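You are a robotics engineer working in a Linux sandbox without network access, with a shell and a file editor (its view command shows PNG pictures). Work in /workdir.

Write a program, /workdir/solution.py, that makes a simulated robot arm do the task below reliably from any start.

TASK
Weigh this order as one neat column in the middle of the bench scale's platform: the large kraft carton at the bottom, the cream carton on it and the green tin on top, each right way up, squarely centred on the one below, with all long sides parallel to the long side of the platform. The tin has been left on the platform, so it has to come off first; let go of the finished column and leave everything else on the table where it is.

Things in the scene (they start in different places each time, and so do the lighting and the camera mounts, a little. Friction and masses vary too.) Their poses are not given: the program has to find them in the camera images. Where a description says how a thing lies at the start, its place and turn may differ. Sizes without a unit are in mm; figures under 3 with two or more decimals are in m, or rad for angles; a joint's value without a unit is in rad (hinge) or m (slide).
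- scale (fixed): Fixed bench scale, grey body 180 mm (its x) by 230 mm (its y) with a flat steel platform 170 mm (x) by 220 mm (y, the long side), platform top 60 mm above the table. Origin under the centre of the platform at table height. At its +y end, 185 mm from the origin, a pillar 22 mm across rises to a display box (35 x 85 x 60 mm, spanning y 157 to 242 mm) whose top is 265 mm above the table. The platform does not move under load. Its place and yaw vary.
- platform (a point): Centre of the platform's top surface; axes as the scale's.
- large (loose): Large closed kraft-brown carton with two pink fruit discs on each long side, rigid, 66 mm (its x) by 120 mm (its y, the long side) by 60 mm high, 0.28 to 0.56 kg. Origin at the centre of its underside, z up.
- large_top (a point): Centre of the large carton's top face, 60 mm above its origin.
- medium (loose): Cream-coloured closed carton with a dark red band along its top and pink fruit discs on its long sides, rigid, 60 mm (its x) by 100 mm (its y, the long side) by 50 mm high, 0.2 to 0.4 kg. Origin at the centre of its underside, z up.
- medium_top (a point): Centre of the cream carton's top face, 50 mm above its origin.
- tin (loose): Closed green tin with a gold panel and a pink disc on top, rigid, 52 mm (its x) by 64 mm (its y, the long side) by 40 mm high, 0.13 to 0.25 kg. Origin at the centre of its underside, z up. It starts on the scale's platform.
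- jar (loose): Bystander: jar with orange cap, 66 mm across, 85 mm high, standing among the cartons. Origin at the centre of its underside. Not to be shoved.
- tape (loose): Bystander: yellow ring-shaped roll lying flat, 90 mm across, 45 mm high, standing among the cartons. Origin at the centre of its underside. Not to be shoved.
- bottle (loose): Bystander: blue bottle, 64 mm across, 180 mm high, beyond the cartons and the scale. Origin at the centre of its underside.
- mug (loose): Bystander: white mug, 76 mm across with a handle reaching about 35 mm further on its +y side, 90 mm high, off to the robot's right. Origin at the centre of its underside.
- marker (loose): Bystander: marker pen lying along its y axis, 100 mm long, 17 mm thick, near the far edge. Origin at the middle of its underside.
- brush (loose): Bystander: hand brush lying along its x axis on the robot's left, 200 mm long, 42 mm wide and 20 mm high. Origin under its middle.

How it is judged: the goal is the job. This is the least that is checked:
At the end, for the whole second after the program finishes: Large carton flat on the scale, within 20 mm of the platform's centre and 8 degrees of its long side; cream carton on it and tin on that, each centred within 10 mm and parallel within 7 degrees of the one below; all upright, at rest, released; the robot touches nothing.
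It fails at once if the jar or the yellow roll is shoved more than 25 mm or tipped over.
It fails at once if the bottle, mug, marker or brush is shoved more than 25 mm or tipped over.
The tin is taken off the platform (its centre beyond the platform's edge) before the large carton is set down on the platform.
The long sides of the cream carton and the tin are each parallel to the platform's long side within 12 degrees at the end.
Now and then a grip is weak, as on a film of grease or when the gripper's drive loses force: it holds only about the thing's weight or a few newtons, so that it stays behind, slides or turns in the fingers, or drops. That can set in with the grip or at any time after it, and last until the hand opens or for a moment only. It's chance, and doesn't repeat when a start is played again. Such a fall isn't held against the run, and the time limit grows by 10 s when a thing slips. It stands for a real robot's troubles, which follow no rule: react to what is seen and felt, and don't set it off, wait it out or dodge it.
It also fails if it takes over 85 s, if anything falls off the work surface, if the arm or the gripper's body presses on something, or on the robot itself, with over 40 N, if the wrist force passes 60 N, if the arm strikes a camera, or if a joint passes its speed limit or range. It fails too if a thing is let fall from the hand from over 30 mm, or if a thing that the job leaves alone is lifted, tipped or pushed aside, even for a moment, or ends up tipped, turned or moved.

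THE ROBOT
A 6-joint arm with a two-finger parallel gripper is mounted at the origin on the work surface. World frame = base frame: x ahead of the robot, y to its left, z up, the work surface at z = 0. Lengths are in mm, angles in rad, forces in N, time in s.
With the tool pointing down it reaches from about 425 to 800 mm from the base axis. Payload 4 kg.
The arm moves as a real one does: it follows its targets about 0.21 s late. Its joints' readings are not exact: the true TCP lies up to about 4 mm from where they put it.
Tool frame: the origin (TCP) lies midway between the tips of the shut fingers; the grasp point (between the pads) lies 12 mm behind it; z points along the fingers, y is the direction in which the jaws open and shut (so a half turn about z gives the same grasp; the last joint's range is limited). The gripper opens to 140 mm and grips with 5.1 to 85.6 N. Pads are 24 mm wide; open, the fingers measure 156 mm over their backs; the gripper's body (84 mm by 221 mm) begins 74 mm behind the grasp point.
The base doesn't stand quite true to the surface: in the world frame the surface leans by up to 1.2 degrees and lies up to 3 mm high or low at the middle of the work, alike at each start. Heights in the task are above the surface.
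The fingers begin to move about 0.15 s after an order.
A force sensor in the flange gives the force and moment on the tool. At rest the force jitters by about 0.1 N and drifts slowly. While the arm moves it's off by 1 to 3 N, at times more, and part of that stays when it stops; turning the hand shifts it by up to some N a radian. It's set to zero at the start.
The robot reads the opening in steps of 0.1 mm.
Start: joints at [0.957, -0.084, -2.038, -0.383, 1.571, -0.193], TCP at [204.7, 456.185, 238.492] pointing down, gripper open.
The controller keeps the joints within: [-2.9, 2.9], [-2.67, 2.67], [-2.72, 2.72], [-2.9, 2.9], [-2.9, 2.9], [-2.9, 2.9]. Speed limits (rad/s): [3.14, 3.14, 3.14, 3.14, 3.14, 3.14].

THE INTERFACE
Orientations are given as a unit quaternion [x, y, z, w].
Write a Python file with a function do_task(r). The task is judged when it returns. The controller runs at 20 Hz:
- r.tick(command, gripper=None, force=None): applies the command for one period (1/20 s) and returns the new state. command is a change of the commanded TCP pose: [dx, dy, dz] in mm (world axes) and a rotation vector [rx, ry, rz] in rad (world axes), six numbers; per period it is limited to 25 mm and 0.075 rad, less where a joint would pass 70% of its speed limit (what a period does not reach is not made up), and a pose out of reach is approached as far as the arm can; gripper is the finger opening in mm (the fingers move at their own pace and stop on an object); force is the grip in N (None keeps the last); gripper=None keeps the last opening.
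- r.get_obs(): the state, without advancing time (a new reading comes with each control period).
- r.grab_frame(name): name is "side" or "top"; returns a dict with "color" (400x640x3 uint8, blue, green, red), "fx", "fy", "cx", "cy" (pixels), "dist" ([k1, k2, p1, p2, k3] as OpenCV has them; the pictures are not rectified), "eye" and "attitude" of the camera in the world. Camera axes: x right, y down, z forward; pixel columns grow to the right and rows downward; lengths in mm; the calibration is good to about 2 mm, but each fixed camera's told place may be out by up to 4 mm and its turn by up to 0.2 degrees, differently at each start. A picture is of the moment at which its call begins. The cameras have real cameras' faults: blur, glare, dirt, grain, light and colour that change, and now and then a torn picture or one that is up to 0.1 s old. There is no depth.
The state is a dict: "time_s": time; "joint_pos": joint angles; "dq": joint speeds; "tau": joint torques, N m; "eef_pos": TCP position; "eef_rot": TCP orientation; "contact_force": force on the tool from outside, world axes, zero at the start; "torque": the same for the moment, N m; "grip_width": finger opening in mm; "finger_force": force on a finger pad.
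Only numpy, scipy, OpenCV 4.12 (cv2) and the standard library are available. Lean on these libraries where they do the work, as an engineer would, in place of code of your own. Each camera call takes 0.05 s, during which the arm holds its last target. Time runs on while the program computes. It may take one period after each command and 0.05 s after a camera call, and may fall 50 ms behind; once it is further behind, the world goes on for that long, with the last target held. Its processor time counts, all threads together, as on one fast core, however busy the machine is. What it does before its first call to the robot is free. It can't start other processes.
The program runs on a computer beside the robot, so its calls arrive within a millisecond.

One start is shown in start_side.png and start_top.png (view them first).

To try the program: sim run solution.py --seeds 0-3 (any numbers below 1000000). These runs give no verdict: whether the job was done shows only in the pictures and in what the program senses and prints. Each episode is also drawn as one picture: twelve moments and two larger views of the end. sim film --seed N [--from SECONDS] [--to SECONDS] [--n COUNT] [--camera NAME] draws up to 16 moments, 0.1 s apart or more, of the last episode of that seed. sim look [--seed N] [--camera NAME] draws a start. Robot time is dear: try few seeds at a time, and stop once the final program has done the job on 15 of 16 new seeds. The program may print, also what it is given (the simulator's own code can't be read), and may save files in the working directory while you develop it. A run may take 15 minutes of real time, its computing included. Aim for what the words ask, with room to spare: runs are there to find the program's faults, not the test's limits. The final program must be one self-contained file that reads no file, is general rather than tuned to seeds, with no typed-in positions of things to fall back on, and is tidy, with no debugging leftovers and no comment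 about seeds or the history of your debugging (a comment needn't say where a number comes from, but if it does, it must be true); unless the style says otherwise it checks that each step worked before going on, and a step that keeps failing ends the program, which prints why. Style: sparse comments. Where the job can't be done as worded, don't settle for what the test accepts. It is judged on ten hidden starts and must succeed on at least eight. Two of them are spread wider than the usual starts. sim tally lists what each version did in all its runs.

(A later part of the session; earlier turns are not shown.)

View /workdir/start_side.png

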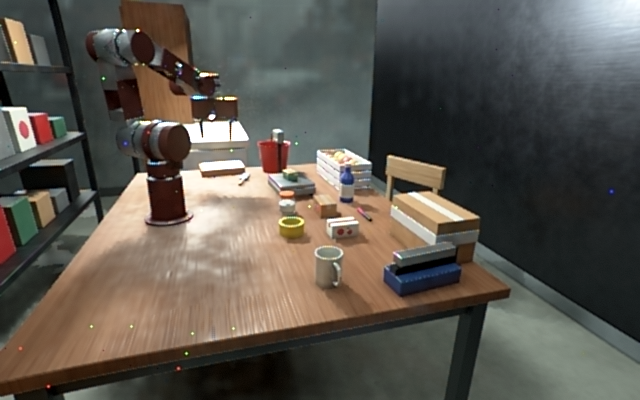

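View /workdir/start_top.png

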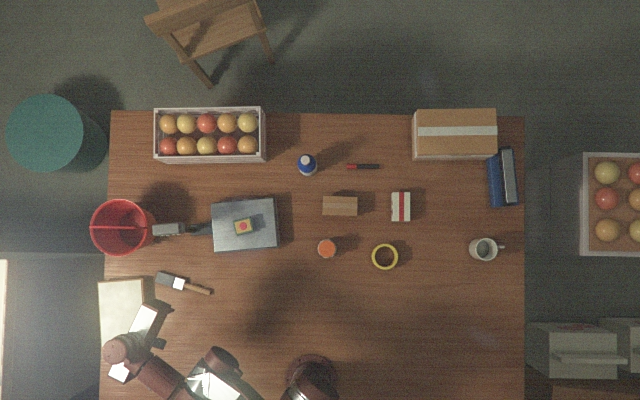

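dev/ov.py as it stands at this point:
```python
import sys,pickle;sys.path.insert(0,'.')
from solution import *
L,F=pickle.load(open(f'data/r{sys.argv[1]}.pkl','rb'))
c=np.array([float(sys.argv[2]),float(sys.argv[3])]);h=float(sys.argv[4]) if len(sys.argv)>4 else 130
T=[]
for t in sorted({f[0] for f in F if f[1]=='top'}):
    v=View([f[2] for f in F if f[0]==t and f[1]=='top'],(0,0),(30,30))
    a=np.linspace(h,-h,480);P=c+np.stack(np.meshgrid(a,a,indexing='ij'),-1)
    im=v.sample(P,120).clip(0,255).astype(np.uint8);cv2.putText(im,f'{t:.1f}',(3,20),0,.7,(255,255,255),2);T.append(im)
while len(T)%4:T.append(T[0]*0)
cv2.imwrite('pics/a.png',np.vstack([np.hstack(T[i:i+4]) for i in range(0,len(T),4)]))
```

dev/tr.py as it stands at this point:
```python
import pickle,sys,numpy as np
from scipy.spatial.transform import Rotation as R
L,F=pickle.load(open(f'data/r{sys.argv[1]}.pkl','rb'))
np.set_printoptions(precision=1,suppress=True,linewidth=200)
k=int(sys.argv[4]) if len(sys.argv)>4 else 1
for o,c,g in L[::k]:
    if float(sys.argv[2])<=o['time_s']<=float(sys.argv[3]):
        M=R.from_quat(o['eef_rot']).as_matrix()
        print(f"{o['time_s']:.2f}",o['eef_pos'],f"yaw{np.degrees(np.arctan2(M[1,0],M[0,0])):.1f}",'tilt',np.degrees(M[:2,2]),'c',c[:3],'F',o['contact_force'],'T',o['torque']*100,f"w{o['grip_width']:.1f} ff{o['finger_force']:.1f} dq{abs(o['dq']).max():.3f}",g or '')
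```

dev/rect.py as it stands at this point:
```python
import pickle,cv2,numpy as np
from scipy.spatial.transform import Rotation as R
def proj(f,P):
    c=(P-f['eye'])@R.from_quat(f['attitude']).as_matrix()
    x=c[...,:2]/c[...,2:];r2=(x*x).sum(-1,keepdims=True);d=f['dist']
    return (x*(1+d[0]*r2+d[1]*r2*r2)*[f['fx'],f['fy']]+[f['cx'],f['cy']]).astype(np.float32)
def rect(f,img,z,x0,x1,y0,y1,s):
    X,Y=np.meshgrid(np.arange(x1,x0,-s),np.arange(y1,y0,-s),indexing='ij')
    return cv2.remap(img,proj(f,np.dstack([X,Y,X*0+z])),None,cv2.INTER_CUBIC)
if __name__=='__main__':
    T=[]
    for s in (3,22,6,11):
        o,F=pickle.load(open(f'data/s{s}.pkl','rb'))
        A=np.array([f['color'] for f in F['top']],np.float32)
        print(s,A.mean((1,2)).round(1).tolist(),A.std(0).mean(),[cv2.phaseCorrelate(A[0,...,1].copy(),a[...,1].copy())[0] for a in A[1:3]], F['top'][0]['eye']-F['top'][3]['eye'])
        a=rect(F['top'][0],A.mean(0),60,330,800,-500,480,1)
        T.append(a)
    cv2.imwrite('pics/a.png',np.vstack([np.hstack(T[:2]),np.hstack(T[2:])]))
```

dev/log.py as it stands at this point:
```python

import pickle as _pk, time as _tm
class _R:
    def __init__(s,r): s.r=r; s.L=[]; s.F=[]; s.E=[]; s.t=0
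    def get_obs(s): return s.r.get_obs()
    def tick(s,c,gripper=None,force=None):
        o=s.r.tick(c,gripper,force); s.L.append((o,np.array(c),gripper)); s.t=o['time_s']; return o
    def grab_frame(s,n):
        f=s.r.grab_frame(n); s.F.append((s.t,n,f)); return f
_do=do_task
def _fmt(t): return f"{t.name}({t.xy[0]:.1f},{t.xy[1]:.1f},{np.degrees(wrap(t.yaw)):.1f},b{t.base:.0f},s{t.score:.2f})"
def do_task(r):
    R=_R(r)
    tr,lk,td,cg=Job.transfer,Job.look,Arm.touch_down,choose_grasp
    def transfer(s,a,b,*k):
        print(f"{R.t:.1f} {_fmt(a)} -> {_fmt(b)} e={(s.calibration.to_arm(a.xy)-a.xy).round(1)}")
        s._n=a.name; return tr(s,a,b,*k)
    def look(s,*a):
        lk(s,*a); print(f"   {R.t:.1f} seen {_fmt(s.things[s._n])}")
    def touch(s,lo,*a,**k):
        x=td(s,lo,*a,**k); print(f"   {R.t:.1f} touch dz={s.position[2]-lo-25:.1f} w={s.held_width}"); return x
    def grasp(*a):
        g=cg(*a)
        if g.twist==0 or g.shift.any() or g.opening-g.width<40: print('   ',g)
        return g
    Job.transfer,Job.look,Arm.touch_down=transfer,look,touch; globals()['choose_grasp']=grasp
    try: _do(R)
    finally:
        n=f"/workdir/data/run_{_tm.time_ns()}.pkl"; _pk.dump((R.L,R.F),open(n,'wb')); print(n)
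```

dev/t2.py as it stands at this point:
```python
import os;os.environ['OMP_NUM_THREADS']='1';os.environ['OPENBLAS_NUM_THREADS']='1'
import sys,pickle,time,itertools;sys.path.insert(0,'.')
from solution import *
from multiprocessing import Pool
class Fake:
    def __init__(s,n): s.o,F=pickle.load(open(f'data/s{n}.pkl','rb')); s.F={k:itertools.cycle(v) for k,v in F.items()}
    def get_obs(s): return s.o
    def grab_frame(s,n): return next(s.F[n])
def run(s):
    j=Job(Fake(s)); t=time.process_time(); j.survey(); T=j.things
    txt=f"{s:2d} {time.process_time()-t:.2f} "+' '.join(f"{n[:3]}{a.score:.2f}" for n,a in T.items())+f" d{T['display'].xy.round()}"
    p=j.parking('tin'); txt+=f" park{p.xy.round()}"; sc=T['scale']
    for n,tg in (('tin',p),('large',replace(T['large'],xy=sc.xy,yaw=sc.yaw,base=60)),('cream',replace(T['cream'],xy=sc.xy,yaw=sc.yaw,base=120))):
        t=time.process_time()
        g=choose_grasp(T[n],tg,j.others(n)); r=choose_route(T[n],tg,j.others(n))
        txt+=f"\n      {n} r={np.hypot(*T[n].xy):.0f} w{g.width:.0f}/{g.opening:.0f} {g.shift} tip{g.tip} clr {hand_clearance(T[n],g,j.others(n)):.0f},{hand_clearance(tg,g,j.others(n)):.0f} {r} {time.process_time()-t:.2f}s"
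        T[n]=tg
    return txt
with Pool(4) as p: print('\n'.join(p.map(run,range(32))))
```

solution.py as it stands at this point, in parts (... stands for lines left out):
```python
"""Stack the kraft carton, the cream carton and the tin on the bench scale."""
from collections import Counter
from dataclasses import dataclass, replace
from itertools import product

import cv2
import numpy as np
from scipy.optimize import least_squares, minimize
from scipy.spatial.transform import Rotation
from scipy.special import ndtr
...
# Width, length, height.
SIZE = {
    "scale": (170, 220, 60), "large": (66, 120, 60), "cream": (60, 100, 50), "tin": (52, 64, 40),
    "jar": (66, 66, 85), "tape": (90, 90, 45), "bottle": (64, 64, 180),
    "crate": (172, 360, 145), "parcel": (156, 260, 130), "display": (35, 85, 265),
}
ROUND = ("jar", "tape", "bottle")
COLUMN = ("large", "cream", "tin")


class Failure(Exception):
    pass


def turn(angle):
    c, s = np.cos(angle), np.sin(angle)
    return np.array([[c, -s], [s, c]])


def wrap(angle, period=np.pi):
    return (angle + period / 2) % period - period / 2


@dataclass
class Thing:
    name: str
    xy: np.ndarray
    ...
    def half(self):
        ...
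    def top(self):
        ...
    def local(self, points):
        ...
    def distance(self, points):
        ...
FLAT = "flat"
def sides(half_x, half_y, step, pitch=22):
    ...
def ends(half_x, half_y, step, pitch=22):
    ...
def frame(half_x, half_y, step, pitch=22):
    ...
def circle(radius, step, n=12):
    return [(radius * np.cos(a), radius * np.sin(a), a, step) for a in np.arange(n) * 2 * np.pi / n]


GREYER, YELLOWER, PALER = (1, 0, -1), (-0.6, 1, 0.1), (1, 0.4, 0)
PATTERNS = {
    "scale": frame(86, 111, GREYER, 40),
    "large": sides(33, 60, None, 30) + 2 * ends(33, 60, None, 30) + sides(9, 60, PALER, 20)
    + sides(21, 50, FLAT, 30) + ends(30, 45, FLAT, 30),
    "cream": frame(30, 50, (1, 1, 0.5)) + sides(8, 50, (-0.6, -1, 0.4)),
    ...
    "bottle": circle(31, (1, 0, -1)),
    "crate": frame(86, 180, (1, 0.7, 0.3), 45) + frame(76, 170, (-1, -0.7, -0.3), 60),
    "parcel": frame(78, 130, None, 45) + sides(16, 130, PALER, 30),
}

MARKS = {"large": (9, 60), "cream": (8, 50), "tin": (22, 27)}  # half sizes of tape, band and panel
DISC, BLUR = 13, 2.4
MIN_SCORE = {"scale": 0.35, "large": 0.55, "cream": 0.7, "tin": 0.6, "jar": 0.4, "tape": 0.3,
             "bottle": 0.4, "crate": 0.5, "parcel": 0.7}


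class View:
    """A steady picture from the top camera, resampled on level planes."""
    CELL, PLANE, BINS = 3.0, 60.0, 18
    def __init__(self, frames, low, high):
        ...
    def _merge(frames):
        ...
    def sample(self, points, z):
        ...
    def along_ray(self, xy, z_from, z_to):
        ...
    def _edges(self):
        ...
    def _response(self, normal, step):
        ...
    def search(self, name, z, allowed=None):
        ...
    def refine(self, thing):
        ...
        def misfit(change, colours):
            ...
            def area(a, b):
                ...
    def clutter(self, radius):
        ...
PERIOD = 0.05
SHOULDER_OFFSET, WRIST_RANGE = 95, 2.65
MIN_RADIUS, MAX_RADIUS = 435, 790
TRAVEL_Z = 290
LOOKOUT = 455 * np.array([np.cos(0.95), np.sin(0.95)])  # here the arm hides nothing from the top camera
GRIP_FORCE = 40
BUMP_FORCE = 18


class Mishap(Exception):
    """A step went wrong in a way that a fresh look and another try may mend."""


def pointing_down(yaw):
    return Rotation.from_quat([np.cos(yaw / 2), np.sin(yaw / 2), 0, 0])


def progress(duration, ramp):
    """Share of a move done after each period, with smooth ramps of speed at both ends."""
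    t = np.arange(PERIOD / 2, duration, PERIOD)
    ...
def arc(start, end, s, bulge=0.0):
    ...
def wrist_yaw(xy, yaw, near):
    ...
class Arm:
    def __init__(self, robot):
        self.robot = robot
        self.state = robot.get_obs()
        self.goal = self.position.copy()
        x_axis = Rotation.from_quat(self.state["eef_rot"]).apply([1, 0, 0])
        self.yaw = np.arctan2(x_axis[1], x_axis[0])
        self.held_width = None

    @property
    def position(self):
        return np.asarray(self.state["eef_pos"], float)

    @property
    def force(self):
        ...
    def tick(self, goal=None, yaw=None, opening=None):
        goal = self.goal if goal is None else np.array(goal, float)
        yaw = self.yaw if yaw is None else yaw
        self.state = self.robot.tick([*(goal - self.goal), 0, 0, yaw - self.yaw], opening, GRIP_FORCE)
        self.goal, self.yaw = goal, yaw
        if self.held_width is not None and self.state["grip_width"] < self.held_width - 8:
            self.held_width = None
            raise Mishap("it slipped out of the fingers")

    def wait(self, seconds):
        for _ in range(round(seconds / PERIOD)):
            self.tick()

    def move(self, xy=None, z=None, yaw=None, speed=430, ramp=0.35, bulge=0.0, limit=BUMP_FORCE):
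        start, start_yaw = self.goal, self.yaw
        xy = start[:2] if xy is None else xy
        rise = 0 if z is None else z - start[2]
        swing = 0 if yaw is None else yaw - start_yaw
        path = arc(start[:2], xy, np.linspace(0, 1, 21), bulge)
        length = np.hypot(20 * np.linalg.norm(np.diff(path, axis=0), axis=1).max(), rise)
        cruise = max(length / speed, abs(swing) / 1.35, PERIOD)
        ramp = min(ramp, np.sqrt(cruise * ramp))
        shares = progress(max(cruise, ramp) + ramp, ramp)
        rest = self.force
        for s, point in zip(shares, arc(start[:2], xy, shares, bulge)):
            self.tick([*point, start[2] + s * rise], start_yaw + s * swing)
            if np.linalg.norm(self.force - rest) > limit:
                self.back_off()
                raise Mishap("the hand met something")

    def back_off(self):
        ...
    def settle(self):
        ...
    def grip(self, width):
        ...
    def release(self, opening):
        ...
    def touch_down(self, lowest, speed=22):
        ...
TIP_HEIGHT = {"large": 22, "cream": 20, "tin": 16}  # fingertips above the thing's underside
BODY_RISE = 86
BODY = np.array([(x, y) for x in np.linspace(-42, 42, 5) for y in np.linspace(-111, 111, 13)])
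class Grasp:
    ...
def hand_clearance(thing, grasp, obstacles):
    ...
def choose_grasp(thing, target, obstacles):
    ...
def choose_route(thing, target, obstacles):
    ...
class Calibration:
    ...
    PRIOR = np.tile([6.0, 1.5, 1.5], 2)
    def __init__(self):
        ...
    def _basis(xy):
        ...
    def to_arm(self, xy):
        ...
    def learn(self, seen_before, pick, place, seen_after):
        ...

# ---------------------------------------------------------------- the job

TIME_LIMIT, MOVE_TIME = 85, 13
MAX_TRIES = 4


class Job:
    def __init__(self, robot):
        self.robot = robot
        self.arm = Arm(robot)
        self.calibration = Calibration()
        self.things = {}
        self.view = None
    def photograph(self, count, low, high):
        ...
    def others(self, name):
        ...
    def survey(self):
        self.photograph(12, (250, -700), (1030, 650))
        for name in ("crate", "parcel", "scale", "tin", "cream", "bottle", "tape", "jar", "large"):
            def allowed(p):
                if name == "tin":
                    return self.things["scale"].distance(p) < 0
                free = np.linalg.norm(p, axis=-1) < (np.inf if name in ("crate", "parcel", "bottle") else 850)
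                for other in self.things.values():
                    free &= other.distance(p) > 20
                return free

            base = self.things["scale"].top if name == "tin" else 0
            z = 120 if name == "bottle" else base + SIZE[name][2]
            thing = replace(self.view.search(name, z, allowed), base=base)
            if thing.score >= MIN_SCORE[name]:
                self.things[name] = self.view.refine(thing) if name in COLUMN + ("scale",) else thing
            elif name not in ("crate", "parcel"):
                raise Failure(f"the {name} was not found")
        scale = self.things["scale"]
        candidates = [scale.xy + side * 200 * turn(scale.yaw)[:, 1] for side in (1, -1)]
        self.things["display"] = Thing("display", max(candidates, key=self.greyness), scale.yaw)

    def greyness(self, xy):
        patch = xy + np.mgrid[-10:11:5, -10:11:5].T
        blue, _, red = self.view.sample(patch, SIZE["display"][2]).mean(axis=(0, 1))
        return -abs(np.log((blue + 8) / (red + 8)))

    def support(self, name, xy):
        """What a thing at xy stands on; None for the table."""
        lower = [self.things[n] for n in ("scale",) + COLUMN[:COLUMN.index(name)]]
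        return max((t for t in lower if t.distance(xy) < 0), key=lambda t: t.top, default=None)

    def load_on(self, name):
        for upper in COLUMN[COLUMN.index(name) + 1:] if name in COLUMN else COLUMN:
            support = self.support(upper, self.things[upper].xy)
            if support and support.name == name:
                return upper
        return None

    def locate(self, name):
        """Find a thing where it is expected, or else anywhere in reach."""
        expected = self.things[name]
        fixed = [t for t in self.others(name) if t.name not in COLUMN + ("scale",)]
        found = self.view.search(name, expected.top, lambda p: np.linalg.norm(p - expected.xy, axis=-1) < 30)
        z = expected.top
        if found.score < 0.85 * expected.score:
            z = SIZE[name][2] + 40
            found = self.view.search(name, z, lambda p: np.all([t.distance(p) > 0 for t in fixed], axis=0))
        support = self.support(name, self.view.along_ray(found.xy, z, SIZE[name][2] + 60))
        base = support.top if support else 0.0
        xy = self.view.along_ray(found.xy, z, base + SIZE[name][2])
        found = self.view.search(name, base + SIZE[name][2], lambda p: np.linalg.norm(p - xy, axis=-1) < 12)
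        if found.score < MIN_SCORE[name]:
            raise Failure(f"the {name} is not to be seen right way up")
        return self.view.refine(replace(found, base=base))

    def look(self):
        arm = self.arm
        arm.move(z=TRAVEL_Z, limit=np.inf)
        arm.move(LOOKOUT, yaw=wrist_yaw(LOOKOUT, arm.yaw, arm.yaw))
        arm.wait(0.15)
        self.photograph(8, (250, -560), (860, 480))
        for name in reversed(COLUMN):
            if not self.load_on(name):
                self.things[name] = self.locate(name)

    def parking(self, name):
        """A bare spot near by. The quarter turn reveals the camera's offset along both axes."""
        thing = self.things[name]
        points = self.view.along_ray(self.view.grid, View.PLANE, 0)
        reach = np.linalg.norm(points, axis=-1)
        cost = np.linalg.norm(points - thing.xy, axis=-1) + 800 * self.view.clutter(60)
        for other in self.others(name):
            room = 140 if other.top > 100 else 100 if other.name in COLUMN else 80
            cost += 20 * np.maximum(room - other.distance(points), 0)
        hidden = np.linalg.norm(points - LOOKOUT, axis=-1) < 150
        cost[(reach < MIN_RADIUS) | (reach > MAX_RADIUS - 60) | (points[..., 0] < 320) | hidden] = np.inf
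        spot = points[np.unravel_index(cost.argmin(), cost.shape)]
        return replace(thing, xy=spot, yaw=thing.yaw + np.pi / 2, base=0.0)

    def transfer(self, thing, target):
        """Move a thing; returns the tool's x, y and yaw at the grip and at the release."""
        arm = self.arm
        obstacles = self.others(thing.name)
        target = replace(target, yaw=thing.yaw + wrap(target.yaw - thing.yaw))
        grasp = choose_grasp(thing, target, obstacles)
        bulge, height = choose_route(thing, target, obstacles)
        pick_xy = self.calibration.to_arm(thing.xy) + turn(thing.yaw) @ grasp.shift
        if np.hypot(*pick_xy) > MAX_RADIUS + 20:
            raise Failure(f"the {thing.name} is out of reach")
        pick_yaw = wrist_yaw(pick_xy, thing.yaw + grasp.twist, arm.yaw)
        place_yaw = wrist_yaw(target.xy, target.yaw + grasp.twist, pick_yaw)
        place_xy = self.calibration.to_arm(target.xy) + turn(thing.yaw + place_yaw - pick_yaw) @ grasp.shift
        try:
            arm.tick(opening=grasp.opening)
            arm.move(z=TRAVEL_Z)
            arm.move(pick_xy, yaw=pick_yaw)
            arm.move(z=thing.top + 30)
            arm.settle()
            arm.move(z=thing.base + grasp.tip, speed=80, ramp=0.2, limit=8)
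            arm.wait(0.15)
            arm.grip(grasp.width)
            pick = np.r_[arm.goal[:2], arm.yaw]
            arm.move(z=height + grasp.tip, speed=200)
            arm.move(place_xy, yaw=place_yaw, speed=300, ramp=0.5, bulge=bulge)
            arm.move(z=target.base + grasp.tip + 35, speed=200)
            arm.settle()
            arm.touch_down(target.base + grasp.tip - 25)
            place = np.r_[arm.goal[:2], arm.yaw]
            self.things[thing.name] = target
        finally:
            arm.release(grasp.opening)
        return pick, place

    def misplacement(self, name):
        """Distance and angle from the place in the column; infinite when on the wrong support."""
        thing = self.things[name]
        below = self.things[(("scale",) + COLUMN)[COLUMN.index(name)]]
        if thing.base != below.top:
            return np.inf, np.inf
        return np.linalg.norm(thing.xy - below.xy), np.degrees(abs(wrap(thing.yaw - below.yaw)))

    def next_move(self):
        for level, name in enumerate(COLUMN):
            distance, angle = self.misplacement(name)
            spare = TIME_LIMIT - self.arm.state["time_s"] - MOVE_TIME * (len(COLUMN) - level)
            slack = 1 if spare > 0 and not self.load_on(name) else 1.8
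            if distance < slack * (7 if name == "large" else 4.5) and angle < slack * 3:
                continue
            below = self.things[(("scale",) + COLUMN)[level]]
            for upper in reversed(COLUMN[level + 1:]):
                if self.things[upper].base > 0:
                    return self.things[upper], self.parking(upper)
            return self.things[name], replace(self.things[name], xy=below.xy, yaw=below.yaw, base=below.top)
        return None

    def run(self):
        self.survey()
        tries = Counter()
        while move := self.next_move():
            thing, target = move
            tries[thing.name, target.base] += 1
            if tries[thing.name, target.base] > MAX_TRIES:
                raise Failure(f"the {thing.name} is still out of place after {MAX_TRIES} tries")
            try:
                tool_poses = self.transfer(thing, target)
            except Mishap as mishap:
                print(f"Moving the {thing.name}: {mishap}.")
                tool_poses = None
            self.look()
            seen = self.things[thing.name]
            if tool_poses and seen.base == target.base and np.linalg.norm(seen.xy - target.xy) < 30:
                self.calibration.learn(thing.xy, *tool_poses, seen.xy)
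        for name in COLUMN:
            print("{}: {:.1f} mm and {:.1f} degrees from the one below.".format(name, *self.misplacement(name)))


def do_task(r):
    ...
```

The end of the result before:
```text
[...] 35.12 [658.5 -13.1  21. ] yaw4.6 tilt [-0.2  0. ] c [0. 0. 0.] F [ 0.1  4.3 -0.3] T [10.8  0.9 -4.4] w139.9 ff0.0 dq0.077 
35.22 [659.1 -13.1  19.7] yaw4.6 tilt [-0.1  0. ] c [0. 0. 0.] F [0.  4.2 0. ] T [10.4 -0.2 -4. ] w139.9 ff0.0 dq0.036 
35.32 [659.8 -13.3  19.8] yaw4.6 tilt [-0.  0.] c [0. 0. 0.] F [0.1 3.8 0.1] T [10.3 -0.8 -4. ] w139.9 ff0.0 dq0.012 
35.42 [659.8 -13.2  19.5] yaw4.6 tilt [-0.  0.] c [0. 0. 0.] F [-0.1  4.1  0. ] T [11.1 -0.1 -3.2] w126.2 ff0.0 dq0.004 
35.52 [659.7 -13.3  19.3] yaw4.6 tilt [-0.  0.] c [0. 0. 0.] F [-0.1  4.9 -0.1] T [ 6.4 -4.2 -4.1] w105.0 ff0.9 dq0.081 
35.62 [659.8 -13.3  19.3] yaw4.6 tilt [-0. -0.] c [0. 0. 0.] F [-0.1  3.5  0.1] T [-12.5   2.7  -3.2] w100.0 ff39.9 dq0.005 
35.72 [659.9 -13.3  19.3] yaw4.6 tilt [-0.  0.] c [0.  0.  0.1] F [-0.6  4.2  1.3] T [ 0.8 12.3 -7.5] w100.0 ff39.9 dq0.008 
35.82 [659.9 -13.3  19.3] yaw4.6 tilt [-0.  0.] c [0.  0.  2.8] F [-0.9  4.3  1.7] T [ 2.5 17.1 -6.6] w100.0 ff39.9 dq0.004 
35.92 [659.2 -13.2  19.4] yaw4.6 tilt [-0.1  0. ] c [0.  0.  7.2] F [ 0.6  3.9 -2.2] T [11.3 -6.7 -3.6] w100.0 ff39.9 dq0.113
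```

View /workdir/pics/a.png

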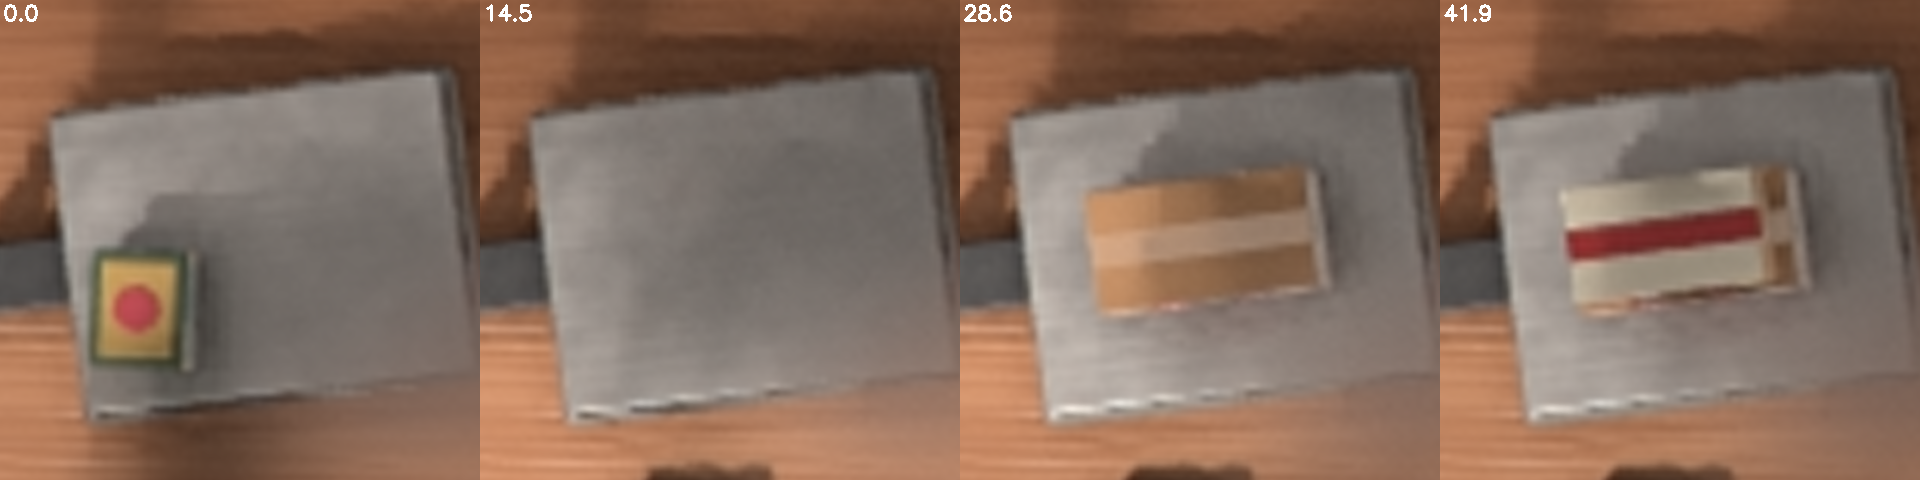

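```bash
cd /workdir; python3 dev/ov.py 21 520 320 170; python3 dev/tr.py 21 6 13 4| cut -c1-150; echo;  python3 dev/tr.py 21 46 54.5 4| cut -c1-150
```

View /workdir/pics/a.png

```text
6.16 [619.1 271.3  75.4] yaw93.0 tilt [-0.  0.] c [0. 0. 0.] F [-0.8  0.5  0.7] T [-2.1  0.5 -2.3] w90.2 ff0.0 dq0.005 
6.36 [618.9 271.2  75. ] yaw93.0 tilt [-0. -0.] c [0. 0. 0.] F [-0.9  0.3  0.5] T [-1.6 12.  -2.7] w64.1 ff39.7 dq0.006 
6.56 [619.  271.3  75. ] yaw93.0 tilt [-0. -0.] c [0.  0.  2.8] F [-0.9 -0.2  1.2] T [-5.8 15.5 -3. ] w64.1 ff39.7 dq0.002 
6.76 [616.1 270.5  78.4] yaw93.0 tilt [-0.5 -0.1] c [0.  0.  9.9] F [-1.   0.6 -4.2] T [ 0.4  3.9 -1.9] w64.1 ff39.7 dq0.245 
6.96 [618.7 271.2 111.3] yaw93.0 tilt [-0.1 -0. ] c [ 0.  0. 10.] F [-0.   2.  -2.3] T [ 1.9 -1.1 -1.9] w64.1 ff39.7 dq0.465 
7.16 [618.9 271.3 149.8] yaw93.0 tilt [-0.1 -0. ] c [0.  0.  7.8] F [ 0.8  1.4 -1.9] T [ 1.  -0.2 -1.8] w64.1 ff39.7 dq0.518 
7.36 [619.7 271.5 184.9] yaw93.0 tilt [0.1 0. ] c [0.  0.  0.3] F [ 0.4 -0.2 -0.2] T [ 2.   0.5 -0.7] w64.1 ff39.7 dq0.312 
7.56 [618.5 271.1 195.1] yaw92.9 tilt [-0.1 -0. ] c [-1.6  1.6  0. ] F [ 0.4  0.8 -1.1] T [ 0.6  0.9 -0.7] w64.1 ff39.7 dq0.073 
7.76 [614.7 274.5 197. ] yaw89.8 tilt [-0.1 -0. ] c [-5.1  4.8  0. ] F [ 0.3 -0.3 -0.1] T [-4.1 -4.1 -0.2] w64.1 ff39.7 dq0.631 
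7.96 [599.  289.  196.8] yaw79.8 tilt [-0.2 -0.1] c [-6.2  5.2  0. ] F [ 0.8  0.9 -1.5] T [-0.5 -3.2  1.8] w64.1 ff39.7 dq1.310 
8.16 [576.  309.4 197.3] yaw65.6 tilt [-0.2 -0. ] c [-6.4  4.8  0. ] F [ 1.9  1.7 -1.2] T [ 0.3 -1.   0.3] w64.1 ff39.7 dq1.524 
8.36 [551.  329.1 197.5] yaw50.3 tilt [-0.1 -0. ] c [-6.5  4.4  0. ] F [ 1.5 -1.7 -1.8] T [2.3 0.2 3.7] w64.1 ff39.7 dq1.556 
8.56 [525.3 347.3 197.7] yaw34.9 tilt [-0.1  0. ] c [-6.6  4.   0. ] F [ 2.5 -0.3 -1. ] T [2.8 1.1 3.2] w64.1 ff39.7 dq1.562 
8.76 [499.3 363.8 198. ] yaw19.7 tilt [-0.1  0. ] c [-4.2  2.2  0. ] F [ 1.1 -0.7 -2.2] T [4.9 5.8 2.1] w64.1 ff39.7 dq1.441 
8.96 [479.3 375.3 198.2] yaw8.4 tilt [-0.   0.1] c [-0.5  0.3  0. ] F [ 0.5 -0.9 -1.6] T [4.8 5.8 2.7] w64.1 ff39.7 dq0.788 
9.16 [471.9 379.2 198.2] yaw4.0 tilt [-0.   0.1] c [ 0.   0.  -2.8] F [ 1.3 -1.2 -1. ] T [2.7 3.6 2.5] w64.1 ff39.7 dq0.187 
9.36 [472.  380.5 192.5] yaw3.1 tilt [0.3 0.2] c [ 0.   0.  -9.9] F [ 0.6 -1.1  0.9] T [3.9 1.2 4. ] w64.1 ff39.7 dq0.302 
9.56 [471.3 380.3 161.2] yaw3.0 tilt [0.1 0.1] c [  0.   0. -10.] F [ 1.5 -0.6 -0.1] T [2.  1.3 3.7] w64.1 ff39.7 dq0.550 
9.76 [471.3 380.3 122.4] yaw3.0 tilt [0.  0.1] c [  0.   0. -10.] F [ 0.3 -1.  -0.4] T [ 1.5 -0.   4.5] w64.1 ff39.7 dq0.590 
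9.96 [471.2 380.2  82.9] yaw2.9 tilt [-0.  0.] c [ 0.   0.  -4.6] F [ 1.3 -2.6 -3.1] T [ 2.7 -1.6  4.5] w64.1 ff39.7 dq0.520 
10.16 [470.  379.5  55.5] yaw2.9 tilt [-0.2 -0. ] c [0. 0. 0.] F [-0.1 -2.4 -1.8] T [2.2 0.3 3.6] w64.1 ff39.7 dq0.197 
10.36 [471.1 380.4  51.6] yaw3.0 tilt [0.1 0.1] c [0. 0. 0.] F [ 0.3 -1.2 -0.9] T [ 2.5 -0.9  4.3] w64.1 ff39.7 dq0.035 
10.56 [470.7 380.4  50.5] yaw3.0 tilt [0.  0.1] c [-0.2  0.2  0.3] F [ 0.8 -2.  -1.1] T [3.  0.6 4. ] w64.1 ff39.7 dq0.005 
10.76 [470.  380.6  49.2] yaw3.0 tilt [-0.1  0.1] c [ 0.   0.  -1.1] F [ 0.7 -1.3 -0.1] T [ 4.1 -0.1  3.8] w64.1 ff39.7 dq0.037 
10.96 [469.9 380.4  45.1] yaw3.0 tilt [-0.1 -0. ] c [ 0.   0.  -1.1] F [ 0.3 -1.5 -1. ] T [ 3.8 -0.3  2.8] w64.1 ff39.7 dq0.057 
11.16 [470.  380.4  40.9] yaw3.0 tilt [-0.1 -0. ] c [ 0.   0.  -1.1] F [ 0.5 -1.8 -1.3] T [3.2 0.3 4.8] w64.1 ff39.7 dq0.060 
11.36 [470.1 380.4  36.6] yaw3.0 tilt [-0.1 -0. ] c [ 0.   0.  -1.1] F [ 0.8 -1.4 -0.9] T [3.  0.3 3.1] w64.1 ff39.7 dq0.060 
11.56 [470.2 380.4  32.3] yaw3.0 tilt [-0.1 -0. ] c [ 0.   0.  -1.1] F [ 0.7 -1.3 -1. ] T [1.9 0.6 2.7] w64.1 ff39.7 dq0.060 
11.76 [470.2 380.4  27.9] yaw3.0 tilt [-0.1 -0. ] c [ 0.   0.  -1.1] F [ 0.5 -1.3 -1.1] T [3.  0.3 3.4] w64.1 ff39.7 dq0.062 
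11.96 [470.2 380.4  23.5] yaw3.0 tilt [-0.1 -0. ] c [ 0.   0.  -1.1] F [-0.3 -1.5 -0.5] T [3.  0.8 3.8] w64.1 ff39.7 dq0.061 
12.16 [470.2 380.4  19.1] yaw3.0 tilt [-0.1 -0. ] c [ 0.   0.  -1.1] F [ 0.1 -1.2 -1.2] T [ 2.5 -0.3  3.9] w64.1 ff39.7 dq0.064 
12.36 [471.7 381.6  17.1] yaw3.0 tilt [0.2 0.2] c [0. 0. 0.] F [-1.3 -3.3  9.5] T [-3.1 71.3 13.5] w64.1 ff39.7 dq0.016 
12.56 [471.4 381.4  17.4] yaw3.0 tilt [0.1 0.1] c [0. 0. 0.] F [ 1.5 -0.6  3. ] T [23.3 -2.2  0. ] w64.1 ff39.7 dq0.030 
12.76 [470.1 380.4  16.5] yaw3.0 tilt [-0.1 -0.1] c [0. 0. 0.] F [ 0.3 -1.4  0.2] T [3.1 0.6 4.5] w97.9 ff0.0 dq0.009 
12.96 [470.1 380.3  16.9] yaw3.0 tilt [-0.1 -0.1] c [0.  0.  6.1] F [ 0.1 -1.1  0.5] T [ 1.9 -0.9  4.1] w103.9 ff0.0 dq0.030 

46.17 [461.5 383.6 232. ] yaw-88.9 tilt [0.4 0.2] c [  0.    0.  -21.5] F [-2.2 -1.   1.2] T [ 1.8 -5.8  2.7] w91.9 ff0.0 dq1.122 
46.38 [461.7 383.6 150.3] yaw-88.9 tilt [0.1 0. ] c [  0.    0.  -11.9] F [-1.3  0.1  0.2] T [ 3.7 -4.8  2.5] w91.9 ff0.0 dq1.207 
46.58 [458.6 381.4  86.6] yaw-88.9 tilt [-0.3 -0.2] c [0. 0. 0.] F [-1.7 -3.  -1.7] T [ 1.8 -2.9  1. ] w91.9 ff0.0 dq0.524 
46.77 [459.5 382.   73.1] yaw-88.9 tilt [ 0. -0.] c [0. 0. 0.] F [-2.1 -2.3  0.7] T [ 5.6 -5.3  1.8] w91.9 ff0.0 dq0.103 
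46.98 [460.  381.9  72.1] yaw-88.9 tilt [0.2 0.1] c [0. 0. 0.] F [-2.  -2.4  0.4] T [ 2.4 -2.   2.1] w91.9 ff0.0 dq0.014 
47.17 [459.8 381.4  71. ] yaw-88.9 tilt [0.1 0.1] c [ 0.   0.  -1.2] F [-1.5 -1.4  1.3] T [ 4.5 -3.9  1.7] w91.9 ff0.0 dq0.016 
47.38 [459.7 380.6  66.3] yaw-89.0 tilt [0. 0.] c [ 0.  0. -4.] F [-2.  -2.2  0.7] T [ 3.2 -5.5  2.1] w91.9 ff0.0 dq0.141 
47.58 [459.  380.   51.8] yaw-89.0 tilt [-0.1 -0.1] c [ 0.  0. -4.] F [-1.7 -2.1  0.9] T [ 2.9 -3.9  1.6] w91.9 ff0.0 dq0.212 
47.77 [459.1 380.   36.3] yaw-89.0 tilt [-0.1 -0.1] c [ 0.  0. -4.] F [-2.5 -2.5  0.4] T [ 2.5 -3.7  1. ] w91.9 ff0.0 dq0.218 
47.98 [458.2 379.5  20.5] yaw-89.0 tilt [-0.2 -0.1] c [0. 0. 0.] F [-1.5 -2.3 -0.5] T [ 1.4 -2.5  0.5] w91.9 ff0.0 dq0.169 
48.17 [459.  379.9  15.8] yaw-89.0 tilt [-0.1 -0. ] c [0. 0. 0.] F [-1.4 -2.4  0.1] T [ 2.7 -4.6  1.9] w91.9 ff0.0 dq0.032 
48.38 [459.3 380.1  15.4] yaw-89.0 tilt [-0.1 -0. ] c [0. 0. 0.] F [-1.5 -2.6  0.5] T [ 5.7 -4.5 -0.3] w67.9 ff0.0 dq0.005 
48.58 [459.3 380.1  15.3] yaw-89.0 tilt [-0. -0.] c [0. 0. 0.] F [-2.5 -2.6  2.2] T [-9.6 13.9  1.8] w51.8 ff39.9 dq0.002 
48.77 [459.3 380.1  15.3] yaw-89.0 tilt [-0. -0.] c [0. 0. 5.] F [-1.2 -2.   0.8] T [  7.9 -15.8   1.5] w51.8 ff39.9 dq0.032 
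48.98 [458.1 379.4  26.4] yaw-89.0 tilt [-0.3 -0.2] c [ 0.  0. 10.] F [-2.  -1.9 -3.3] T [-0.7 -0.9  0.2] w51.8 ff39.9 dq0.370 
49.17 [458.6 379.8  60.4] yaw-89.0 tilt [-0.2 -0.1] c [ 0.  0. 10.] F [-0.9 -2.7 -1.5] T [-0.5 -0.5  1.3] w51.8 ff39.9 dq0.537 
49.38 [459.  380.   99.8] yaw-89.0 tilt [-0.1 -0.1] c [ 0.  0. 10.] F [-1.4 -2.1 -1. ] T [ 2.3 -4.3  0.4] w51.8 ff39.9 dq0.596 
49.58 [458.8 379.9 139.5] yaw-89.0 tilt [-0.1 -0.1] c [ 0.  0. 10.] F [-1.3 -2.2 -1.9] T [-0.6 -1.8  1.2] w51.8 ff39.9 dq0.618 
49.77 [458.8 379.9 179.2] yaw-89.0 tilt [-0.1 -0.1] c [0.  0.  6.1] F [-2.3 -2.1 -0.5] T [ 0.8 -1.7  1.3] w51.8 ff39.9 dq0.598 
49.98 [459.2 380.1 210.6] yaw-89.0 tilt [0.1 0.1] c [ 0.1 -0.1  0. ] F [-2.1 -2.2 -0.4] T [ 1.3 -2.8  0.4] w51.8 ff39.9 dq0.281 
50.17 [459.1 379.2 217.5] yaw-89.1 tilt [-0.2 -0.1] c [ 4.5 -4.   0. ] F [-2.5 -1.2 -1.5] T [4.1 3.5 0.8] w51.8 ff39.9 dq0.060 
50.38 [471.8 368.9 220. ] yaw-90.6 tilt [-0.1  0. ] c [ 9.6 -9.7  0. ] F [-2.1  0.4 -2. ] T [9.8 5.5 3.1] w51.8 ff39.9 dq0.247 
50.58 [503.1 338.3 219.5] yaw-94.9 tilt [-0.1 -0. ] c [  9.3 -11.3   0. ] F [-3.  -0.4 -1.6] T [ 5.8 -2.5  2.9] w51.8 ff39.9 dq0.416 
50.77 [540.1 296.  219.3] yaw-100.2 tilt [-0.1 -0. ] c [  7.2 -10.7   0. ] F [-2.7  0.  -1.4] T [ 1.6 -6.9  3.9] w51.8 ff39.9 dq0.449 
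50.98 [571.6 252.3 219. ] yaw-105.3 tilt [-0.2 -0.1] c [ 2.2 -3.7  0. ] F [-1.4 -3.4 -1.8] T [ -6.6 -11.5   1.2] w52.0 ff15.1 dq0.342 
51.17 [586.9 227.9 219.2] yaw-108.0 tilt [-0.1 -0.1] c [0. 0. 0.] F [-1.4 -2.7 -1.5] T [-7.7 -9.2  0.2] w52.0 ff15.0 dq0.096 
51.38 [589.8 223.9 219.8] yaw-108.4 tilt [-0.1 -0. ] c [0. 0. 0.] F [-2.1 -1.6 -1.3] T [ 0.8 -4.8  1.5] w52.0 ff15.0 dq0.011 
51.58 [590.3 223.2 219.9] yaw-108.5 tilt [-0.1 -0. ] c [ 0.9 -0.5  1.1] F [-2.4 -1.7 -1.2] T [ 1.3 -3.4  1. ] w52.0 ff15.0 dq0.006 
51.77 [591.1 222.4 219.9] yaw-108.6 tilt [-0. -0.] c [ 0.   0.  -1.1] F [-2.7 -2.  -0.8] T [ 2.  -3.4 -0.2] w52.0 ff15.0 dq0.032 
51.98 [591.7 222.1 216.6] yaw-108.7 tilt [0. 0.] c [ 0.   0.  -1.1] F [-1.9 -1.6 -0.3] T [ 3.  -4.8 -1.2] w52.0 ff15.0 dq0.060 
52.17 [591.6 222.  212.1] yaw-108.7 tilt [-0.  0.] c [ 0.   0.  -1.1] F [-1.9 -1.6 -1.1] T [ 1.8 -3.8 -0.2] w52.0 ff15.0 dq0.068 
52.38 [591.6 222.  207.7] yaw-108.7 tilt [-0.  0.] c [ 0.   0.  -1.1] F [-1.9 -1.4 -1.1] T [ 1.6 -4.1  0.5] w52.0 ff15.0 dq0.067 
52.58 [591.6 222.  203.4] yaw-108.7 tilt [0. 0.] c [ 0.   0.  -1.1] F [-1.9 -1.8 -0.8] T [ 2.5 -6.2  0.4] w52.0 ff15.0 dq0.067 
52.77 [591.6 222.  199. ] yaw-108.7 tilt [0. 0.] c [ 0.   0.  -1.1] F [-2.  -1.8 -0.3] T [ 2.9 -2.7 -0.1] w52.0 ff15.0 dq0.064 
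52.98 [591.6 222.  194.6] yaw-108.7 tilt [0. 0.] c [ 0.   0.  -1.1] F [-1.8 -1.2 -0.8] T [ 1.8 -4.4 -0.7] w52.0 ff15.0 dq0.063 
53.17 [591.7 222.  190.2] yaw-108.7 tilt [0. 0.] c [ 0.   0.  -1.1] F [-2.  -1.5 -0.8] T [ 2.7 -3.6  0.3] w52.0 ff15.0 dq0.067 
53.38 [591.6 222.  185.8] yaw-108.7 tilt [0. 0.] c [ 0.   0.  -1.1] F [-2.  -1.6 -1. ] T [ 3.2 -5.1  0.6] w52.0 ff15.0 dq0.066 
53.58 [592.3 222.3 182.5] yaw-108.7 tilt [0.1 0. ] c [ 0.   0.  -1.1] F [-2.6 -1.8  2.1] T [ 4.1 16.5 -0.9] w52.0 ff15.0 dq0.072 
53.77 [592.2 221.9 177.6] yaw-108.7 tilt [0.1 0. ] c [ 0.   0.  -1.1] F [-1.9 -2.5  1.6] T [ -0.5 -12.7  -0.8] w52.0 ff15.0 dq0.063 
53.98 [593.2 222.4 175.3] yaw-108.7 tilt [0.3 0.1] c [0. 0. 0.] F [-2.4 -1.7  9.3] T [10.6 36.4 -0. ] w52.0 ff15.8 dq0.009 
54.17 [592.2 222.1 175.2] yaw-108.7 tilt [0.1 0. ] c [0. 0. 0.] F [-2.  -1.9  4.4] T [12.   1.7 -1.3] w52.0 ff14.7 dq0.024 
54.38 [590.7 221.8 173.9] yaw-108.7 tilt [-0.2 -0. ] c [0. 0. 0.] F [-1.5 -2.   0.5] T [ 2.5 -3.7 -2.1] w85.8 ff0.0 dq0.015
```

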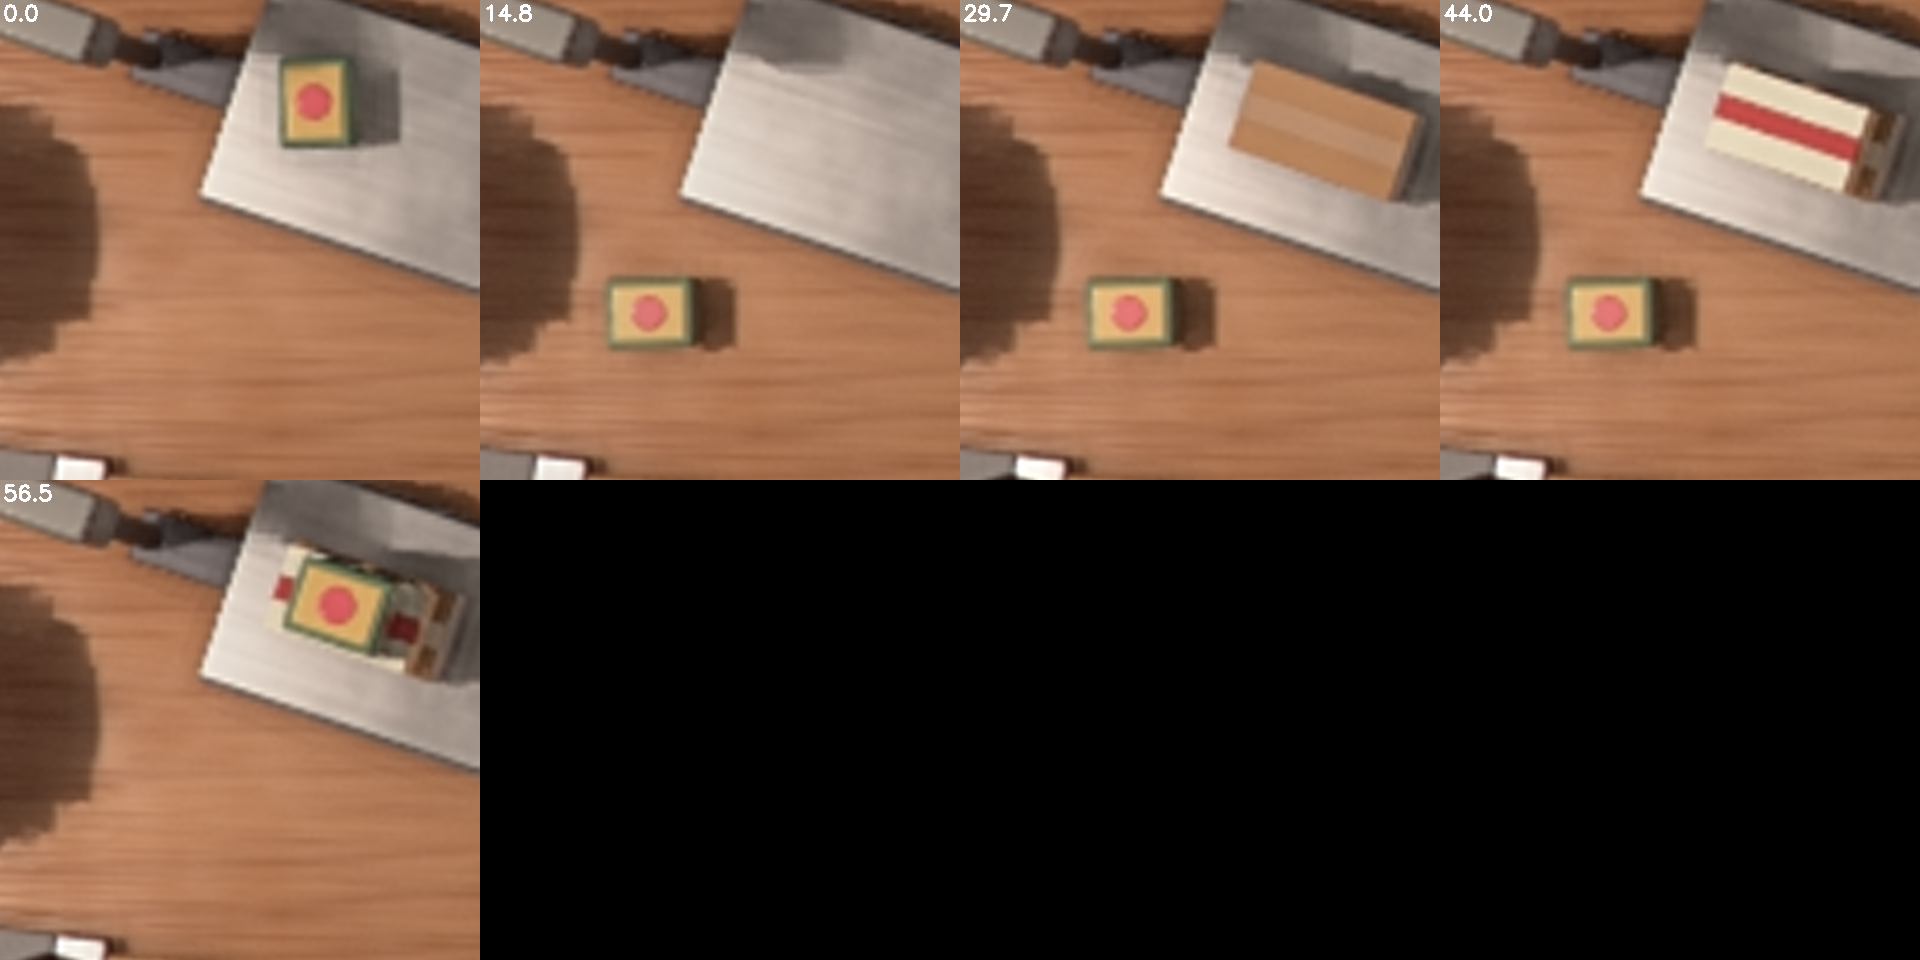

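```bash
cd /workdir; python3 - <<'E'
s=open('solution.py').read()
def rep(a,b):
    global s
    assert s.count(a)==1,(s.count(a),a); s=s.replace(a,b)
rep('''    "cream": frame(30, 50, (1, 1, 0.5)) + sides(8, 50, (-0.6, -1, 0.4)),''','''    "cream": frame(30, 50, None) + sides(8, 50, (-0.6, -1, 0.4), 12) + sides(19, 42, FLAT, 40),''')
rep('"cream": 0.7, "tin": 0.6','"cream": 0.58, "tin": 0.5')
rep('"large": 0.55','"large": 0.5')
rep('from collections import Counter','from collections import Counter, deque')
rep('''class Failure(Exception):
    pass
''','''class Failure(Exception):
    """The job cannot go on."""


class Mishap(Exception):
    """A step went wrong in a way that a fresh look and another try may mend."""


class Bump(Mishap):
    """The hand or its load met something on the way."""
''')
rep('''class Mishap(Exception):
    """A step went wrong in a way that a fresh look and another try may mend."""


def pointing''','def pointing')
rep('''        self.held_width = None

    @property
    def position''','''        self.held_width = None

    @property
    def grip_is_weak(self):
        return self.state["finger_force"] < 0.6 * GRIP_FORCE

    @property
    def position''')
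rep('bulge=0.0, limit=BUMP_FORCE):\n','bulge=0.0, limit=BUMP_FORCE,\n             until=lambda: False):\n        """Returns whether the move ran to its end."""\n')
rep('        rest = self.force\n','        recent = deque([self.force], maxlen=10)\n')
rep('''            if np.linalg.norm(self.force - rest) > limit:
                self.back_off()
                raise Mishap("the hand met something")
''','''            if np.linalg.norm(self.force - recent[0]) > limit:
                self.back_off()
                raise Bump("the hand met something")
            if until():
                return False
            recent.append(self.force)
        return True
''')
a=s.index('        try:\n            arm.tick(opening=grasp.opening)'); b=s.index('    def misplacement')
s=s[:a]+'''        try:
            self.pick_up(thing, grasp, pick_xy, pick_yaw, height)
            try:
                arm.move(place_xy, yaw=place_yaw, speed=300, ramp=0.5, bulge=bulge)
            except Bump:
                arm.move(z=arm.goal[2] + 50, speed=200, limit=np.inf)
                arm.move(place_xy, yaw=place_yaw, speed=200, ramp=0.5)
            arm.move(z=target.base + grasp.tip + 32, speed=200, limit=12)
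            arm.settle()
            self.things[thing.name] = target
            arm.touch_down(target.base - 15)
        except Mishap:
            if arm.held_width is not None:
                with suppress(Mishap):
                    arm.touch_down(-15, speed=35)
            raise
        finally:
            arm.release(grasp.opening)
        return np.r_[pick_xy, pick_yaw], np.r_[place_xy, place_yaw]

    def pick_up(self, thing, grasp, xy, yaw, height):
        arm = self.arm
        arm.tick(opening=grasp.opening)
        arm.move(z=TRAVEL_Z)
        arm.move(xy, yaw=yaw)
        arm.move(z=thing.top + 30)
        arm.settle()
        for tries_left in (2, 1, 0):
            arm.move(z=thing.base + grasp.tip, speed=80, ramp=0.2, limit=8)
            arm.wait(0.15)
            arm.grip(grasp.width)
            if arm.move(z=height + grasp.tip, speed=200, until=lambda: tries_left and arm.grip_is_weak):
                return
            print(f"The grip on the {thing.name} is weak: setting it down and gripping again.")
            arm.move(z=min(arm.goal[2], thing.base + grasp.tip + 25), speed=300, ramp=0.2, limit=12)
            arm.move(z=thing.base + grasp.tip, speed=80, ramp=0.2, limit=12)
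            arm.wait(0.2)
            arm.release(grasp.opening)

'''+s[b:]
rep('from dataclasses','from contextlib import suppress\nfrom dataclasses')
a=s.index('    def locate(self'); b=s.index('    def parking')
s=s[:a]+'''    def locate(self, name):
        """Find a thing where it is expected, or else anywhere that it could have fallen."""
        view, expected, height = self.view, self.things[name], SIZE[name][2]

        def near(xy, base, radius):
            found = view.search(name, base + height, lambda p: np.linalg.norm(p - xy, axis=-1) < radius)
            return replace(found, base=base)

        def seated(found):
            """The same match, moved along the line of sight to the highest level that bears it."""
            for lower in sorted(self.lower_things(name), key=lambda t: -t.top):
                xy = view.along_ray(found.xy, found.top, lower.top + height)
                if lower.distance(xy) < 0:
                    return near(xy, lower.top, 9)
            return near(view.along_ray(found.xy, found.top, height), 0.0, 9)

        best = seated(near(expected.xy, expected.base, 30))
        if best.score < 0.85 * expected.score:
            taken = [t for t in self.others(name) if t.name not in LEVELS[:LEVELS.index(name)]]
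            found = view.search(name, height + 40, lambda p: np.all([t.distance(p) > 0 for t in taken], axis=0))
            found = seated(replace(found, base=40.0))
            if found.score > best.score + 0.05:
                best = found
        if best.score < MIN_SCORE[name]:
            raise Failure(f"the {name} is not to be seen right way up")
        return view.refine(best)

    def update(self):
        self.photograph(8, (250, -560), (860, 480))
        for name in reversed(COLUMN):
            if not self.is_covered(name):
                self.things[name] = self.locate(name)

    def look(self):
        arm = self.arm
        arm.move(z=TRAVEL_Z, limit=np.inf)
        arm.move(LOOKOUT, yaw=wrist_yaw(LOOKOUT, arm.yaw, arm.yaw))
        arm.wait(0.15)
        persist(self.update)

'''+s[b:]
a=s.index('    def support(self'); b=s.index('    def locate')
s=s[:a]+'''    def lower_things(self, name):
        return [self.things[n] for n in LEVELS[:LEVELS.index(name)]]

    def is_covered(self, name):
        thing = self.things[name]
        return any(t.base == thing.top and thing.distance(t.xy) < 0 for t in self.others(name) if t.name in COLUMN)

'''+s[b:]
rep('COLUMN = ("large", "cream", "tin")','LEVELS = ("scale", "large", "cream", "tin")\nCOLUMN = LEVELS[1:]')
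rep('name in COLUMN + ("scale",) else','name in LEVELS else')
rep('below = self.things[(("scale",) + COLUMN)[COLUMN.index(name)]]','below = self.lower_things(name)[-1]')
rep('below = self.things[(("scale",) + COLUMN)[level]]','below = self.things[LEVELS[level]]')
rep('self.load_on(name)','self.is_covered(name)')
rep('        self.survey()\n','        persist(self.survey)\n')
rep('''        self.photograph(12, (250, -700), (1030, 650))\n''','''        self.photograph(12, (250, -700), (1030, 650))\n        self.things = {}\n''')
rep('''class Job:''','''def persist(sighting):
    """Glare and flicker pass, so a failed sighting gets two more pictures."""
    for _ in range(2):
        with suppress(Failure):
            return sighting()
    return sighting()


class Job:''')
open('solution.py','w').write(s)
l=open('dev/log.py').read().replace('s.position[2]-lo-25','s.position[2]-lo-15').replace('touch dz','touch tip')
open('dev/log.py','w').write(l)
E
cat > dev/t4.py <<'E'
import os;os.environ['OMP_NUM_THREADS']='1';os.environ['OPENBLAS_NUM_THREADS']='1'
import sys,pickle,time,itertools;sys.path.insert(0,'.');sys.path.insert(0,'dev')
from solution import *
from rect import proj
from multiprocessing import Pool
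class Fake:
    def __init__(s,n,spot=None):
        s.o,F=pickle.load(open(f'data/s{n}.pkl','rb')); F=F['top']
        if spot is not None:
            rng=np.random.default_rng(n);u=proj(F[0],np.r_[spot.xy,spot.top])+rng.uniform(-8,8,2);y,x=np.mgrid[:400,:640]
            a=(float(sys.argv[1])*np.exp(-((x-u[0])**2+(y-u[1])**2)/2/24**2))[...,None]
            for f in F:
                c=f['color'].astype(float);f['color']=(c*(1-a)+a*c.mean()*1.15+a*rng.normal(0,3,c.shape)).clip(0,255).astype(np.uint8)
        s.F=itertools.cycle(F)
    def get_obs(s): return s.o
    def grab_frame(s,n): return next(s.F)
def run(s):
    j=Job(Fake(s)); j.survey(); T=j.things; txt=f'{s:2d} '
    for n in ('large','cream','tin','scale','jar','tape','bottle'):
        k=Job(Fake(s,T[n]))
        try:
            k.survey(); e=max((np.linalg.norm(k.things[m].xy-T[m].xy),m) for m in T)
            txt+=f"| {n} {T[n].score:.2f}>{k.things[n].score:.2f} {e[0]:.0f}{'!!'+e[1] if e[0]>6 else ''} "
        except Failure as f: txt+=f'| {n} FAIL {f} '
    return txt
with Pool(4) as p: print('\n'.join(p.map(run,range(0,32,2))))
E
python3 dev/t4.py 0.8
```

```text
 0 | large 0.76>0.59 1 | cream 0.90>0.78 0 | tin FAIL the tin was not found | scale 0.51>0.42 0 | jar 0.71>0.54 0 | tape 0.75>0.57 0 | bottle 0.56>0.53 681!!bottle 
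 2 | large 0.77>0.60 748!!large | cream 0.88>0.74 0 | tin FAIL the tin was not found | scale 0.65>0.51 0 | jar 0.68>0.55 0 | tape 0.70>0.57 0 | bottle 0.83>0.54 680!!bottle 
 4 | large 0.79>0.62 3 | cream 0.90>0.77 0 | tin FAIL the tin was not found | scale FAIL the tin was not found | jar 0.70>0.55 3 | tape 0.73>0.57 3 | bottle 0.79>0.48 633!!bottle 
 6 | large 0.78>0.61 0 | cream 0.89>0.77 0 | tin 0.79>0.52 0 | scale 0.64>0.51 0 | jar 0.67>0.55 4 | tape 0.72>0.57 0 | bottle 0.81>0.54 0 
 8 | large 0.75>0.56 1 | cream 0.90>0.78 0 | tin 0.79>0.52 0 | scale 0.66>0.54 0 | jar 0.72>0.57 3 | tape 0.73>0.59 0 | bottle 0.80>0.50 3 
10 | large 0.77>0.58 0 | cream 0.89>0.75 0 | tin 0.79>0.53 3 | scale 0.66>0.53 0 | jar 0.70>0.54 0 | tape 0.73>0.59 3 | bottle 0.82>0.54 3 
12 | large 0.77>0.62 1 | cream 0.90>0.79 0 | tin 0.78>0.51 0 | scale 0.62>0.44 0 | jar 0.72>0.56 0 | tape 0.71>0.60 0 | bottle 0.82>0.53 0 
14 | large 0.76>0.61 0 | cream 0.89>0.77 3 | tin 0.77>0.50 0 | scale 0.50>0.37 0 | jar 0.72>0.55 0 | tape 0.74>0.56 3 | bottle 0.79>0.50 674!!bottle 
16 | large 0.74>0.58 361!!large | cream 0.90>0.76 0 | tin FAIL the tin was not found | scale 0.63>0.46 0 | jar 0.70>0.56 3 | tape 0.70>0.54 0 | bottle 0.82>0.54 652!!bottle 
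18 | large 0.76>0.57 0 | cream 0.90>0.72 0 | tin FAIL the tin was not found | scale 0.61>0.46 0 | jar 0.66>0.44 3 | tape 0.73>0.55 0 | bottle 0.83>0.49 0 
20 | large 0.77>0.61 0 | cream 0.90>0.77 2 | tin FAIL the tin was not found | scale 0.64>0.54 1 | jar 0.72>0.55 3 | tape 0.76>0.58 0 | bottle 0.83>0.51 0 
22 | large 0.64>0.54 706!!large | cream 0.91>0.78 0 | tin FAIL the tin was not found | scale 0.56>0.44 0 | jar 0.72>0.56 3 | tape 0.72>0.48 0 | bottle 0.82>0.56 0 
24 | large 0.77>0.59 3 | cream 0.89>0.75 0 | tin FAIL the tin was not found | scale 0.69>0.58 0 | jar 0.69>0.55 0 | tape 0.70>0.58 0 | bottle 0.81>0.54 659!!bottle 
26 | large 0.75>0.60 1 | cream 0.89>0.75 0 | tin FAIL the tin was not found | scale 0.60>0.48 0 | jar 0.69>0.53 0 | tape 0.76>0.60 0 | bottle 0.82>0.50 0 
28 | large 0.78>0.61 0 | cream 0.90>0.79 1 | tin 0.78>0.53 0 | scale 0.63>0.47 0 | jar 0.71>0.57 3 | tape 0.75>0.57 0 | bottle 0.81>0.51 0 
30 | large 0.77>0.59 0 | cream 0.91>0.76 0 | tin FAIL the tin was not found | scale 0.66>0.54 1 | jar 0.68>0.54 3 | tape 0.74>0.58 0 | bottle 0.83>0.56 654!!bottle
```

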